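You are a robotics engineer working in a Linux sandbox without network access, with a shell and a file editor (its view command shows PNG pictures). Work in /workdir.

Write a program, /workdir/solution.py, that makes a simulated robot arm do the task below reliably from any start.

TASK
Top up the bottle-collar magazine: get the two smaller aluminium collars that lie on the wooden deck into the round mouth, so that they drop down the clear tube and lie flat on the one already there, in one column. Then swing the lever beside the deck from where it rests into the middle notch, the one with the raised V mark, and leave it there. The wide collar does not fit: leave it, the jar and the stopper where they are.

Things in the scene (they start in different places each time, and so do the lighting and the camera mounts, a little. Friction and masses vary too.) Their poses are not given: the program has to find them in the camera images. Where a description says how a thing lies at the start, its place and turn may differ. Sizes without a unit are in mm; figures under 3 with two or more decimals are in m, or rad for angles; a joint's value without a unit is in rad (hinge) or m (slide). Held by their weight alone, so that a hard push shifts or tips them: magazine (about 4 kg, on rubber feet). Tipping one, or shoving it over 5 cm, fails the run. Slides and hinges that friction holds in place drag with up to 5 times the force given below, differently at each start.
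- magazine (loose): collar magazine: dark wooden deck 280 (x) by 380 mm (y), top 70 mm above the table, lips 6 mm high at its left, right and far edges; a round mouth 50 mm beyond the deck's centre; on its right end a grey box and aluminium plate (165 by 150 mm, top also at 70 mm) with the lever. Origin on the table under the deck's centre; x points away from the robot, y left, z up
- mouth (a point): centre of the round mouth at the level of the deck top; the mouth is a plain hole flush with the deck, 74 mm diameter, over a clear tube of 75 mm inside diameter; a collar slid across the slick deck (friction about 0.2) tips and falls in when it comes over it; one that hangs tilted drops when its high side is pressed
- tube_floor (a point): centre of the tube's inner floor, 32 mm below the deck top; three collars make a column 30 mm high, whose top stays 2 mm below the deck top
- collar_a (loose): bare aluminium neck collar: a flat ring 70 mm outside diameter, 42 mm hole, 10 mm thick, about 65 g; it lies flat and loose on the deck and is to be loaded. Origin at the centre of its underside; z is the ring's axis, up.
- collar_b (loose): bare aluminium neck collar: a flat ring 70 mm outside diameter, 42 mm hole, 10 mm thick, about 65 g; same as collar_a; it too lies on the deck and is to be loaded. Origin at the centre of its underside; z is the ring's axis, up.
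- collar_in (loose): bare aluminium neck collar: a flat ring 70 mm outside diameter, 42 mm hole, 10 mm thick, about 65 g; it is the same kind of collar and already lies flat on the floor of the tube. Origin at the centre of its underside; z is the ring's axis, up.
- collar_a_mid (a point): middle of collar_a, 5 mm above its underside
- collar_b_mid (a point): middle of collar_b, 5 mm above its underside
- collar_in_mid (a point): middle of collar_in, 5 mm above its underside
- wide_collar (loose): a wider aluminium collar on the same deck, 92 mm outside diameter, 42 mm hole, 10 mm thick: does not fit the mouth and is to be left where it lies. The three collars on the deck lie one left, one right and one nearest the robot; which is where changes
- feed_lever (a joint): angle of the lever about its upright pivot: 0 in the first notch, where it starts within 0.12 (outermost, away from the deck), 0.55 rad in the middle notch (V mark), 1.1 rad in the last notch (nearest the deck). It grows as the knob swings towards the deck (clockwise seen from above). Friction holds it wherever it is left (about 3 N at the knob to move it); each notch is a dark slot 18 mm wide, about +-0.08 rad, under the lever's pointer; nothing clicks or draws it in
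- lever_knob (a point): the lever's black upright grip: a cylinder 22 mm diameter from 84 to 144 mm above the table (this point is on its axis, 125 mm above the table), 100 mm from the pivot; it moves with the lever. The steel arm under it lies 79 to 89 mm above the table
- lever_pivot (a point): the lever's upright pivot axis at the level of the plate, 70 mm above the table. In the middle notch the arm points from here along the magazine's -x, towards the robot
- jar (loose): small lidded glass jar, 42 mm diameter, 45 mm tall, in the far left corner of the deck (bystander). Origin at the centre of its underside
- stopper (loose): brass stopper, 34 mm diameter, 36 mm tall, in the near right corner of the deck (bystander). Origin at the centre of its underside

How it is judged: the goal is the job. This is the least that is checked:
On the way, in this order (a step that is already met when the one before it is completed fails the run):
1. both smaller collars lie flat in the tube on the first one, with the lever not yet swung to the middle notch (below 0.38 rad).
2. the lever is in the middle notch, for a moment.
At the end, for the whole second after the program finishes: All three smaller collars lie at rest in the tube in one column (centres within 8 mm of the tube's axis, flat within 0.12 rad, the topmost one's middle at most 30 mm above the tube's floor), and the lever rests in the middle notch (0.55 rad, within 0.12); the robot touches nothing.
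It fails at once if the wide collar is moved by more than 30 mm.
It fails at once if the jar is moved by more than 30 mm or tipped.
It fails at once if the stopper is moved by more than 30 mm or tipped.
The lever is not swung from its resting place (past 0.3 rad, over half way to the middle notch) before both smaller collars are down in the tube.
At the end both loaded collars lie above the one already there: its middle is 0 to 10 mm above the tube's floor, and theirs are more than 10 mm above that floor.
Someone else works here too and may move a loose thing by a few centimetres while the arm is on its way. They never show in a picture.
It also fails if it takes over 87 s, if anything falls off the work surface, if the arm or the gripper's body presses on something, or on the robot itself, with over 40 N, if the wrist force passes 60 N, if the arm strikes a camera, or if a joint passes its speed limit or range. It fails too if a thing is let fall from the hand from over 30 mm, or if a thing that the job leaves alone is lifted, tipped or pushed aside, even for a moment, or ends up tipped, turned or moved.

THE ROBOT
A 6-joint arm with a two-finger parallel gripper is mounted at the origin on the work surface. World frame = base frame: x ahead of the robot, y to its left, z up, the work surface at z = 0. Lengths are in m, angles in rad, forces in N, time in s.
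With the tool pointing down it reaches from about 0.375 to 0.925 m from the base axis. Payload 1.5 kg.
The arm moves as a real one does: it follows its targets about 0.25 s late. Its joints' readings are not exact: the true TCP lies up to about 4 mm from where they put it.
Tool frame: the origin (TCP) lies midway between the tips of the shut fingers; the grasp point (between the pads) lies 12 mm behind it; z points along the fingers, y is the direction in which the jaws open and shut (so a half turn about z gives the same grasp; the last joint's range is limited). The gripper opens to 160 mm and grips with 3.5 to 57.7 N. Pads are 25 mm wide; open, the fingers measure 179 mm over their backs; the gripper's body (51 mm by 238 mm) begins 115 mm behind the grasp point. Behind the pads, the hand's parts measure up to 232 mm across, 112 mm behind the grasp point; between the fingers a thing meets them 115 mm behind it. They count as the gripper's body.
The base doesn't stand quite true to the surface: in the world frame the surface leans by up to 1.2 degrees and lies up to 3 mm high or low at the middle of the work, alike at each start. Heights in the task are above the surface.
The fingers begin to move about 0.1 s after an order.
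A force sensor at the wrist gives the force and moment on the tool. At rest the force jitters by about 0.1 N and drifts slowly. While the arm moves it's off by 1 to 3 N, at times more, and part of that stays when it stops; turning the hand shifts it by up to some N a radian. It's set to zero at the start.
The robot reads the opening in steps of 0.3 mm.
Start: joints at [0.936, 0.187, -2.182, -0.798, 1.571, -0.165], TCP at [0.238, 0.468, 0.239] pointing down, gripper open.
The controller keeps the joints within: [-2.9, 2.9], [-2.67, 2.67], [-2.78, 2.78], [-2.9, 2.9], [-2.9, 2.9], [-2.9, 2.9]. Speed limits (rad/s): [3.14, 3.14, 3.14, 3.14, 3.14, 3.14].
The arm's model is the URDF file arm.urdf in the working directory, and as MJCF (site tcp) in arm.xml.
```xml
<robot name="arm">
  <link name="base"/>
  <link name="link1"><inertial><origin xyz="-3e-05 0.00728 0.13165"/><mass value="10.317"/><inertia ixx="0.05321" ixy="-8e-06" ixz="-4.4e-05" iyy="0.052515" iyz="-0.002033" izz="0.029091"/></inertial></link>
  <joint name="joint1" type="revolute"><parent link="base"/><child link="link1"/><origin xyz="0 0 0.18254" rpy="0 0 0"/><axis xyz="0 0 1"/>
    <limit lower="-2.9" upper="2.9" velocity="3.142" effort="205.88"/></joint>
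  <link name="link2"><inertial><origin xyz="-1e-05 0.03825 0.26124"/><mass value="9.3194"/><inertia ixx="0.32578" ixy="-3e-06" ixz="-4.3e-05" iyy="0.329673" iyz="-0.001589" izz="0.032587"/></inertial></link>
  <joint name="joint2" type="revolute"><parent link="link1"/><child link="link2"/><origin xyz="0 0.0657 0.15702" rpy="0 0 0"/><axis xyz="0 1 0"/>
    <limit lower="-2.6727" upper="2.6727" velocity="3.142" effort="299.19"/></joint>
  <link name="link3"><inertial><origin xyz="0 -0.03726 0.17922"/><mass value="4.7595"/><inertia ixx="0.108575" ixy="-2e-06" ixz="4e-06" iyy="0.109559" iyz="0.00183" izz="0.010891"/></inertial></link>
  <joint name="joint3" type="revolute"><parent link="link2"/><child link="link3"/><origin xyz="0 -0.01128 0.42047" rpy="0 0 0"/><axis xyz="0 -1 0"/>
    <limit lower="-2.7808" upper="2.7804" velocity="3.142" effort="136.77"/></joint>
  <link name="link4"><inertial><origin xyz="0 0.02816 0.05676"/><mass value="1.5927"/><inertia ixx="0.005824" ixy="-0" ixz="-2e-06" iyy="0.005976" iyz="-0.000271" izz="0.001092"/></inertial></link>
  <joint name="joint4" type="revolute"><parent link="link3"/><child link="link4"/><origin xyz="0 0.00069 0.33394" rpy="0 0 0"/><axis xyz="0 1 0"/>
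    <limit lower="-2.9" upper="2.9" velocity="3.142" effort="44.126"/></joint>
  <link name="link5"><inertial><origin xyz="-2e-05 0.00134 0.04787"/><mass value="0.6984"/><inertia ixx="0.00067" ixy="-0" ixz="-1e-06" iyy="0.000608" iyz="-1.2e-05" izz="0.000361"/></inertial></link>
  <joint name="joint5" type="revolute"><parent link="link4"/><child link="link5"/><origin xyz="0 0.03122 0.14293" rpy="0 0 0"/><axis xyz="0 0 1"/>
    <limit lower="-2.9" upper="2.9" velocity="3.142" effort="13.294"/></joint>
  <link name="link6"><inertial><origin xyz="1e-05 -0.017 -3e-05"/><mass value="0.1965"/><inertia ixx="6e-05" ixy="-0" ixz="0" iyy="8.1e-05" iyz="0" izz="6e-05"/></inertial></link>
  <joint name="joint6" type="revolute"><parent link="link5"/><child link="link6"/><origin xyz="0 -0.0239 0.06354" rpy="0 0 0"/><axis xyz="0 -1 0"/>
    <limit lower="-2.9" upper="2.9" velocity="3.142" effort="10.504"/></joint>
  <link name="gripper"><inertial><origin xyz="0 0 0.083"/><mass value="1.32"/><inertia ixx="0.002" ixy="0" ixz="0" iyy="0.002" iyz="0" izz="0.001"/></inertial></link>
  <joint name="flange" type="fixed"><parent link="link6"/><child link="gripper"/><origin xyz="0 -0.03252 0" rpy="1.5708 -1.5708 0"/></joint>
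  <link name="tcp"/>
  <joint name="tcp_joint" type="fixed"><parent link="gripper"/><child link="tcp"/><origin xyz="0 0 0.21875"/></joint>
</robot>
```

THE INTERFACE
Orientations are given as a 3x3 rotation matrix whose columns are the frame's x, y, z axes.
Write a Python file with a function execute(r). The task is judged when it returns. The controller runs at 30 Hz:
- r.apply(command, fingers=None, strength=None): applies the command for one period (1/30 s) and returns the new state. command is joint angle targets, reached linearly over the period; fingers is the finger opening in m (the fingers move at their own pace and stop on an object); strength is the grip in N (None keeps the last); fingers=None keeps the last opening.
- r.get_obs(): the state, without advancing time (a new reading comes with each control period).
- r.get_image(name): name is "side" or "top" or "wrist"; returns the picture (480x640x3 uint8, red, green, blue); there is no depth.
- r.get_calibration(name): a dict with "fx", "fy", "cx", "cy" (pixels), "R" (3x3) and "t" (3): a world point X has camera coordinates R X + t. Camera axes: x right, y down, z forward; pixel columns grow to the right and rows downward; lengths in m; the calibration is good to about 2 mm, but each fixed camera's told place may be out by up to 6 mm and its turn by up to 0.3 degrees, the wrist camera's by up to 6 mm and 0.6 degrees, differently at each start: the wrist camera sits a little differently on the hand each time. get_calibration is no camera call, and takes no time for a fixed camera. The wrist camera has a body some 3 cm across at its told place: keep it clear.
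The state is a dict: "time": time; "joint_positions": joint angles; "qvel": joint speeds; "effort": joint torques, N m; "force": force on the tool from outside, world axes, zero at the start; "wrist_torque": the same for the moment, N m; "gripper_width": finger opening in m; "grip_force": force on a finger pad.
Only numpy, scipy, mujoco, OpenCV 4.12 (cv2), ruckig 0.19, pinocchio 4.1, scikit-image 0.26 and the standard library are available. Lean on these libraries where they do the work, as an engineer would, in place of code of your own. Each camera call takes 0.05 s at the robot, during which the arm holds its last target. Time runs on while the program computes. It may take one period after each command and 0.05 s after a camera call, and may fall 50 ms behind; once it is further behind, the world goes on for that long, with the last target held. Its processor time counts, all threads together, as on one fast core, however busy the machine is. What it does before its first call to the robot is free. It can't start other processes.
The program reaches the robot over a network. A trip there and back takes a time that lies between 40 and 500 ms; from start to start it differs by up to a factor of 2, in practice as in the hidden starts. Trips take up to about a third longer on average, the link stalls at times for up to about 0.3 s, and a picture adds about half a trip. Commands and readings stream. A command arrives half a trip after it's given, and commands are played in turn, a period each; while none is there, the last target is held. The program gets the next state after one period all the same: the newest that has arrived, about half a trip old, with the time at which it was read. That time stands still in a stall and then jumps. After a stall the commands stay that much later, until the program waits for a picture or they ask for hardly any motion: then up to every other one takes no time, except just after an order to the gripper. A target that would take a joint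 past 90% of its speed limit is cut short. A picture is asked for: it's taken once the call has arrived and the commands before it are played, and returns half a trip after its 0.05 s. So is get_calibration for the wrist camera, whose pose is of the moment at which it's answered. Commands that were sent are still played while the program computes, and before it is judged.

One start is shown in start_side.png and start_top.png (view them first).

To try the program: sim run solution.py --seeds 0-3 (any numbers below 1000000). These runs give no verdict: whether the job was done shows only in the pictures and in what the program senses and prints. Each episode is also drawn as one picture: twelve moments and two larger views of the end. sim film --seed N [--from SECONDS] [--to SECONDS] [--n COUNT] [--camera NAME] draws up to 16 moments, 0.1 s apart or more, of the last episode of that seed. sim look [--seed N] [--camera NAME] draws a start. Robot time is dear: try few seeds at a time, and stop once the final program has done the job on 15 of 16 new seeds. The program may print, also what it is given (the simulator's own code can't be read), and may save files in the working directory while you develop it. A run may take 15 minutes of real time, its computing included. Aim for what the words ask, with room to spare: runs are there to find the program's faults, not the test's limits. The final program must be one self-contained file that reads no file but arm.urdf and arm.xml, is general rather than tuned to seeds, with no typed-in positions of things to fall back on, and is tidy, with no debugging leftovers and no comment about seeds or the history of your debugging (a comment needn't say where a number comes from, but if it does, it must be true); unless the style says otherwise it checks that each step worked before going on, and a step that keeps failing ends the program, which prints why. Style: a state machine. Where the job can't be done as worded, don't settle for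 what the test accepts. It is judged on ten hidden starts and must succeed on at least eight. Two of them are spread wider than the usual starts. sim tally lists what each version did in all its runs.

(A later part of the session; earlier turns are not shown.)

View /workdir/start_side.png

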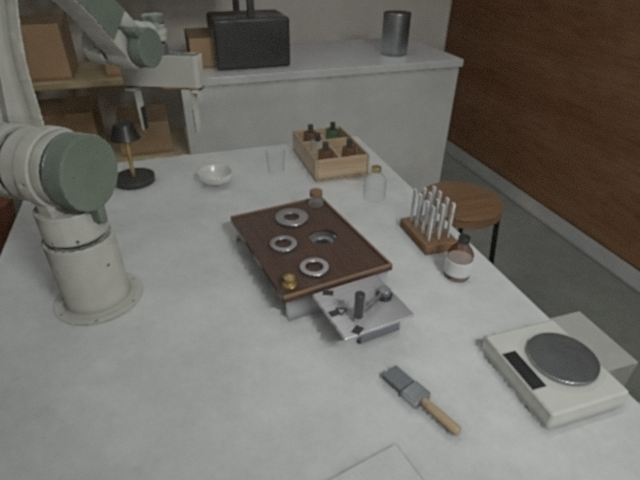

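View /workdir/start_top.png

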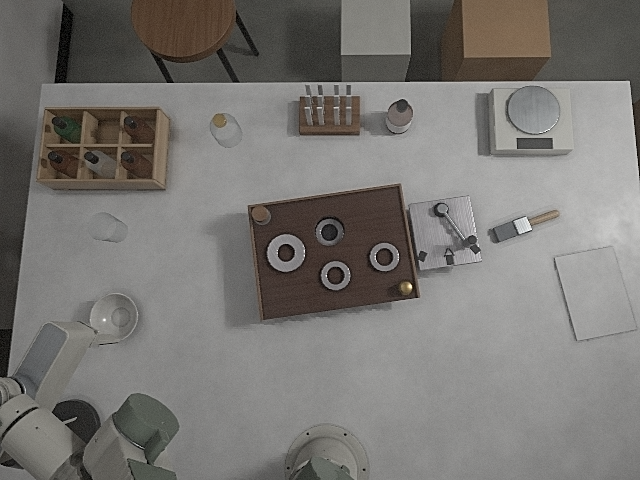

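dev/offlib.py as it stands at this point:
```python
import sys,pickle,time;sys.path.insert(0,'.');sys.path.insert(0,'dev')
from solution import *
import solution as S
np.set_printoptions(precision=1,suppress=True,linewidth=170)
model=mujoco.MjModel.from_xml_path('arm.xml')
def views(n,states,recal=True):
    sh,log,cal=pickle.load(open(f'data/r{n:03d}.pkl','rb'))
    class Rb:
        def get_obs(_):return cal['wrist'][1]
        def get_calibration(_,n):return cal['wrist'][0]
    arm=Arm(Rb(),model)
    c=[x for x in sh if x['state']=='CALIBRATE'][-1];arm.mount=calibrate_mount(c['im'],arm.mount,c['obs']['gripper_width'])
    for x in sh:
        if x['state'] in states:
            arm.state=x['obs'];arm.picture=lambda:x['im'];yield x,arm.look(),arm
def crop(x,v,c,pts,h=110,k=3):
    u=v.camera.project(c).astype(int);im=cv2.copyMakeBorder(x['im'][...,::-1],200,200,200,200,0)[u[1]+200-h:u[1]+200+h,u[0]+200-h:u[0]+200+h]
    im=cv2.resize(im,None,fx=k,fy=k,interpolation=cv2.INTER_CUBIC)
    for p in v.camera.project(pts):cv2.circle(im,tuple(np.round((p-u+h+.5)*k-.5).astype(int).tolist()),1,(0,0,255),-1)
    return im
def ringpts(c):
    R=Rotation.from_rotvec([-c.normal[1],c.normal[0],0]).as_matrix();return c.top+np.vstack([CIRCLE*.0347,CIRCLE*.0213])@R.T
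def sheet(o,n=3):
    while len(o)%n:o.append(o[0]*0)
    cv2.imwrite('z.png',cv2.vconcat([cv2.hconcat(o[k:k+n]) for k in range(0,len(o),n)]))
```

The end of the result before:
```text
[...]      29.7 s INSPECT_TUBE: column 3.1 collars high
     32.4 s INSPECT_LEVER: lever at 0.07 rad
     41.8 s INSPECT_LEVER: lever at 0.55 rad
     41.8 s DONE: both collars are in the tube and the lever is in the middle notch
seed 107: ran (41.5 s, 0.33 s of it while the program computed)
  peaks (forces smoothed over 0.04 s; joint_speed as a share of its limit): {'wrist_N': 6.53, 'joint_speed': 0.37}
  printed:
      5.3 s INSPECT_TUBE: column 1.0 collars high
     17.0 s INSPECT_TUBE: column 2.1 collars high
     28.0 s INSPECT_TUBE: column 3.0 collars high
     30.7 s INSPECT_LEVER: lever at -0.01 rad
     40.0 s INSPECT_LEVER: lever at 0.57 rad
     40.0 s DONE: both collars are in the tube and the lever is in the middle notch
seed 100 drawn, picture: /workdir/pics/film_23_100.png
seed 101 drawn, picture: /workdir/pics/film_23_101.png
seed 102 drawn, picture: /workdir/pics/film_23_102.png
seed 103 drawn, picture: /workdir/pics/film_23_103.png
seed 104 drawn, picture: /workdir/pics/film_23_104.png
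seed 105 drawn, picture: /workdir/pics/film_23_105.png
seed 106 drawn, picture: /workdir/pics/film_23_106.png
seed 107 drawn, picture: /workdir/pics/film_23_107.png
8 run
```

```bash
cd /workdir; cat > dev/ends.py <<'E'
import sys,cv2,glob
o=[]
for s in sys.argv[1:]:
    im=cv2.imread(sorted(glob.glob(f'pics/film_*_{s}.png'))[-1]);a=im[675:,:];w=a[30:400,60:450];t=cv2.resize(a[70:330,720:1090],None,fx=370/260,fy=370/260)
    o.append(cv2.putText(cv2.hconcat([w,t[:370]]),s,(5,20),0,.7,(0,0,255),2))
cv2.imwrite('z.png',cv2.vconcat([cv2.hconcat(o[k:k+2]) for k in range(0,len(o),2)]))
E
python dev/ends.py 100 101 102 103 104 105 106 107; cat > dev/off8.py <<'E'
from offlib import *
for n in(0,1,2,3,4,6,7,9,11,13):
    sh,log,cal=pickle.load(open(f'data/r{n:03d}.pkl','rb'))
    tv=View(sh[0]['im'],Camera.from_calibration(cal['top'][0]));c,yaw=find_deck(tv)
    x,v,arm=next(views(n,['SURVEY']));m=find_mouth(v,c,.14);print(n,'mouth',(m-c-turn(yaw)@CENTRE_TO_MOUTH)[:2]*1e3,end=' ')
    for k in find_collars(v,c+.01*UP,.22):
        pl=Plan(k.top,.09,.002);h,f,a=wood_shares(tv,pl,[(0,.016),(.024,.032),(.039,.044)]);s,p=pl.best(np.nan_to_num(np.minimum(h,a)-f));print((k.top-p)[:2]*1e3,round(s,2),end=' ')
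    print()
E
python dev/off8.py
```

View /workdir/z.png

```text
0 mouth [-4.1  2.8] [-2.  4.] 1.0 [-4.  2.] 1.0 
1 mouth [-0.8  0.1] [2. 2.] 1.0 [0. 2.] 1.0 
2 mouth [ -0.5 -11.9] [  2. -12.] 0.95 [  0. -10.] 0.95 
3 mouth [-5.2 -4. ] [-6. -2.] 1.0 [-8. -4.] 1.0 
4 mouth [-8.5 -4. ] [-10.  -2.] 1.0 [-86.  80.] 1.0 
6 mouth [-4.4 -1.9] [-4. -2.] 0.99 [-2. -2.] 0.99 
7 mouth [2.6 1. ] [2. 0.] 1.0 [ 2. -2.] 1.0 
9 mouth [-0.6  0.2] [0. 0.] 0.99 [0. 0.] 0.99 
11 mouth [-2.   1.2] [-4.  2.] 1.0 [-4.  0.] 0.99 
13 mouth [-8.8 -1.8] [-10.  -4.] 1.0 [-10.  -4.] 1.0
```

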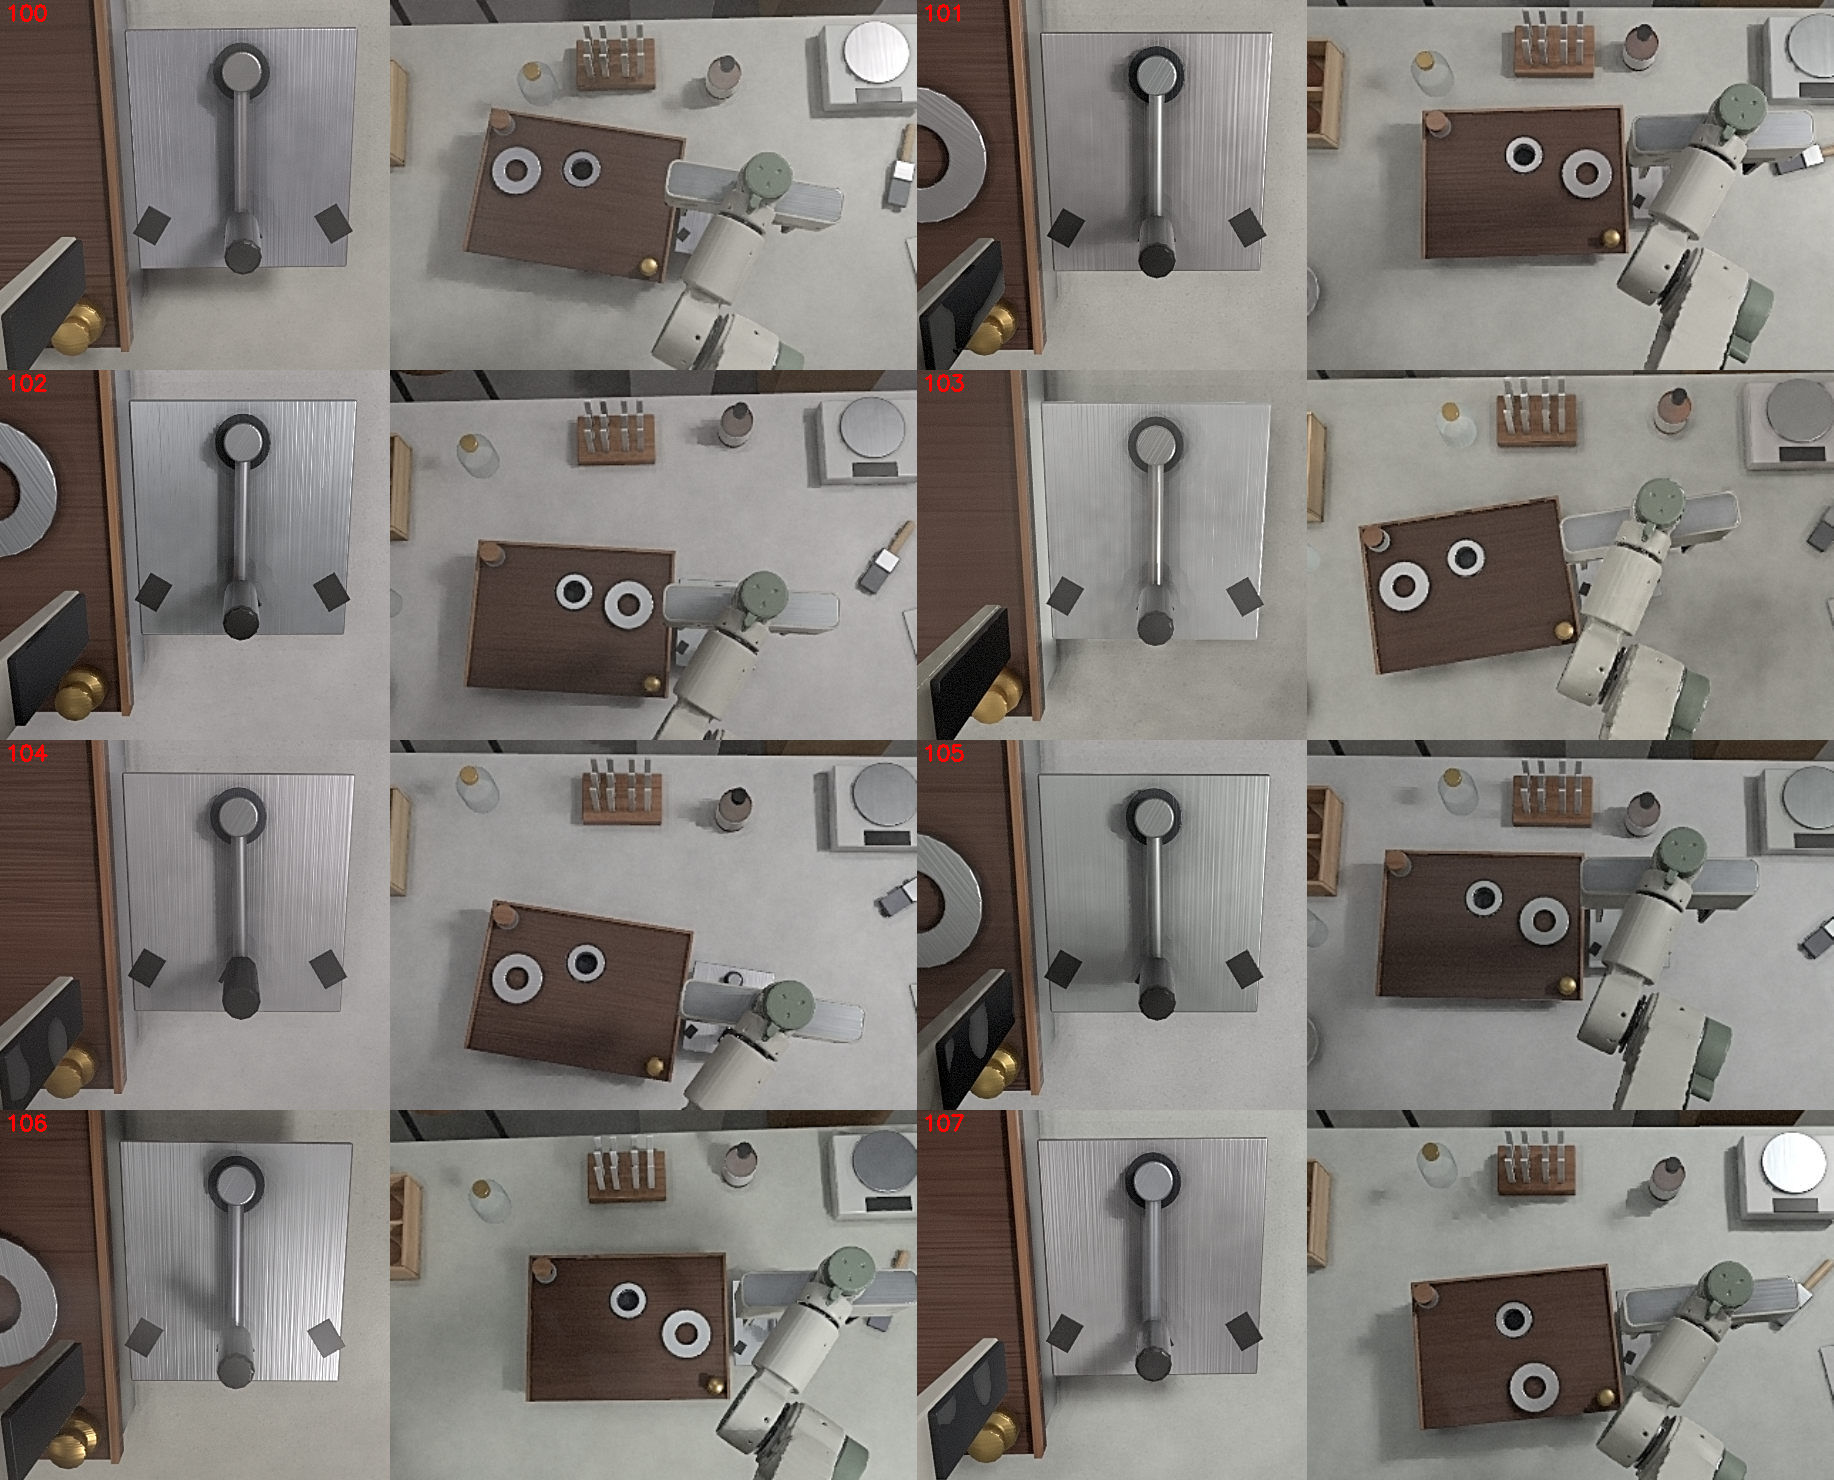

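```bash
cd /workdir; sim run solution.py --seeds 108-115 | grep -v drawn; python dev/ends.py 108 109 110 111 112 113 114 115; sim tally
```

View /workdir/z.png

```text
seed 108: ran (42.85 s, 0.45 s of it while the program computed)
  peaks (forces smoothed over 0.04 s; joint_speed as a share of its limit): {'wrist_N': 13.07, 'joint_speed': 0.35}
  printed:
      6.0 s INSPECT_TUBE: column 1.0 collars high
     18.3 s INSPECT_TUBE: column 2.1 collars high
     29.1 s INSPECT_TUBE: column 3.1 collars high
     31.9 s INSPECT_LEVER: lever at 0.06 rad
     41.3 s INSPECT_LEVER: lever at 0.54 rad
     41.3 s DONE: both collars are in the tube and the lever is in the middle notch
seed 109: ran (40.98 s, 0.52 s of it while the program computed)
  peaks (forces smoothed over 0.04 s; joint_speed as a share of its limit): {'wrist_N': 18.45, 'joint_speed': 0.36}
  printed:
      5.4 s INSPECT_TUBE: column 1.0 collars high
     16.5 s INSPECT_TUBE: column 2.0 collars high
     27.4 s INSPECT_TUBE: column 3.0 collars high
     30.1 s INSPECT_LEVER: lever at 0.01 rad
     39.5 s INSPECT_LEVER: lever at 0.52 rad
     39.5 s DONE: both collars are in the tube and the lever is in the middle notch
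seed 110: ran (41.7 s, 0.45 s of it while the program computed)
  peaks (forces smoothed over 0.04 s; joint_speed as a share of its limit): {'wrist_N': 13.71, 'joint_speed': 0.34}
  printed:
      5.3 s INSPECT_TUBE: column 1.0 collars high
     17.1 s INSPECT_TUBE: column 2.0 collars high
     28.7 s INSPECT_TUBE: column 3.0 collars high
     31.3 s INSPECT_LEVER: lever at 0.11 rad
     40.2 s INSPECT_LEVER: lever at 0.56 rad
     40.2 s DONE: both collars are in the tube and the lever is in the middle notch
seed 111: ran (49.27 s, 0.52 s of it while the program computed)
  peaks (forces smoothed over 0.04 s; joint_speed as a share of its limit): {'wrist_N': 15.47, 'joint_speed': 0.41}
  printed:
      5.3 s INSPECT_TUBE: column 1.0 collars high
     17.3 s INSPECT_TUBE: column 1.9 collars high
     28.3 s INSPECT_TUBE: column 2.9 collars high
     31.0 s INSPECT_LEVER: lever at 0.09 rad
     40.0 s INSPECT_LEVER: lever at 0.45 rad
     40.0 s INSPECT_LEVER: the lever is not in the middle notch
     47.8 s INSPECT_LEVER: lever at 0.56 rad
     47.8 s DONE: both collars are in the tube and the lever is in the middle notch
seed 112: ran (42.73 s, 0.42 s of it while the program computed)
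  peaks (forces smoothed over 0.04 s; joint_speed as a share of its limit): {'wrist_N': 14.04, 'joint_speed': 0.37}
  printed:
      5.7 s INSPECT_TUBE: column 1.0 collars high
     18.0 s INSPECT_TUBE: column 2.0 collars high
     29.2 s INSPECT_TUBE: column 3.0 collars high
     31.9 s INSPECT_LEVER: lever at 0.11 rad
     41.2 s INSPECT_LEVER: lever at 0.57 rad
     41.2 s DONE: both collars are in the tube and the lever is in the middle notch
seed 113: ran (53.82 s, 0.61 s of it while the program computed)
  peaks (forces smoothed over 0.04 s; joint_speed as a share of its limit): {'wrist_N': 12.55, 'joint_speed': 0.36}
  printed:
      5.9 s INSPECT_TUBE: column 1.0 collars high
     17.8 s INSPECT_TUBE: column 2.2 collars high
     17.8 s INSPECT_TUBE: the top collar does not lie flat
     23.6 s INSPECT_TUBE: column 2.2 collars high
     23.6 s INSPECT_TUBE: the top collar does not lie flat
     29.6 s INSPECT_TUBE: column 2.1 collars high
     40.3 s INSPECT_TUBE: column 2.9 collars high
     43.0 s INSPECT_LEVER: lever at 0.01 rad
     52.3 s INSPECT_LEVER: lever at 0.54 rad
     52.3 s DONE: both collars are in the tube and the lever is in the middle notch
seed 114: ran (40.87 s, 0.41 s of it while the program computed)
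  peaks (forces smoothed over 0.04 s; joint_speed as a share of its limit): {'wrist_N': 13.24, 'joint_speed': 0.34}
  printed:
      5.4 s INSPECT_TUBE: column 1.0 collars high
     16.7 s INSPECT_TUBE: column 1.9 collars high
     27.9 s INSPECT_TUBE: column 2.9 collars high
     30.5 s INSPECT_LEVER: lever at 0.11 rad
     39.4 s INSPECT_LEVER: lever at 0.52 rad
     39.4 s DONE: both collars are in the tube and the lever is in the middle notch
seed 115: ran (41.37 s, 0.42 s of it while the program computed)
  peaks (forces smoothed over 0.04 s; joint_speed as a share of its limit): {'wrist_N': 14.17, 'joint_speed': 0.36}
  printed:
      5.5 s INSPECT_TUBE: column 1.0 collars high
     16.8 s INSPECT_TUBE: column 2.2 collars high
     28.0 s INSPECT_TUBE: column 3.0 collars high
     30.7 s INSPECT_LEVER: lever at 0.06 rad
     39.9 s INSPECT_LEVER: lever at 0.55 rad
     39.9 s DONE: both collars are in the tube and the lever is in the middle notch
8 run
version 1, dev/probe1.py: 1 runs, on seeds 3; peak wrist force 1 N, highest fall 0 mm, largest shift of a thing to be left alone 0 mm
version 2, dev/touch.py: 1 runs, on seeds 3; peak wrist force 22 N, highest fall 0 mm, largest shift of a thing to be left alone 0 mm
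version 3, dev/touch.py: 1 runs, on seeds 7; peak wrist force 7 N, highest fall 0 mm, largest shift of a thing to be left alone 0 mm
version 4, dev/go.py: 7 runs, on seeds 0-5; peak wrist force 14 N, highest fall 1 mm, largest shift of a thing to be left alone 2 mm
version 5, dev/f1.py: 1 runs, on seeds 6; peak wrist force 25 N, highest fall 0 mm, largest shift of a thing to be left alone 0 mm
version 6, dev/f2.py: 1 runs, on seeds 5; peak wrist force 21 N, highest fall 1 mm, largest shift of a thing to be left alone 0 mm
version 7, dev/f3.py: 1 runs, on seeds 8; peak wrist force 8 N, highest fall 2 mm, largest shift of a thing to be left alone 0 mm
version 8, dev/f1.py: 1 runs, on seeds 6; peak wrist force 20 N, highest fall 3 mm, largest shift of a thing to be left alone 0 mm
version 9, dev/f3.py: 1 runs, on seeds 9; peak wrist force 3 N, highest fall 3 mm, largest shift of a thing to be left alone 0 mm
version 10, solution.py as it stands: 16 runs, on seeds 100-115; peak wrist force 18 N, highest fall 1 mm, largest shift of a thing to be left alone 13 mm
```

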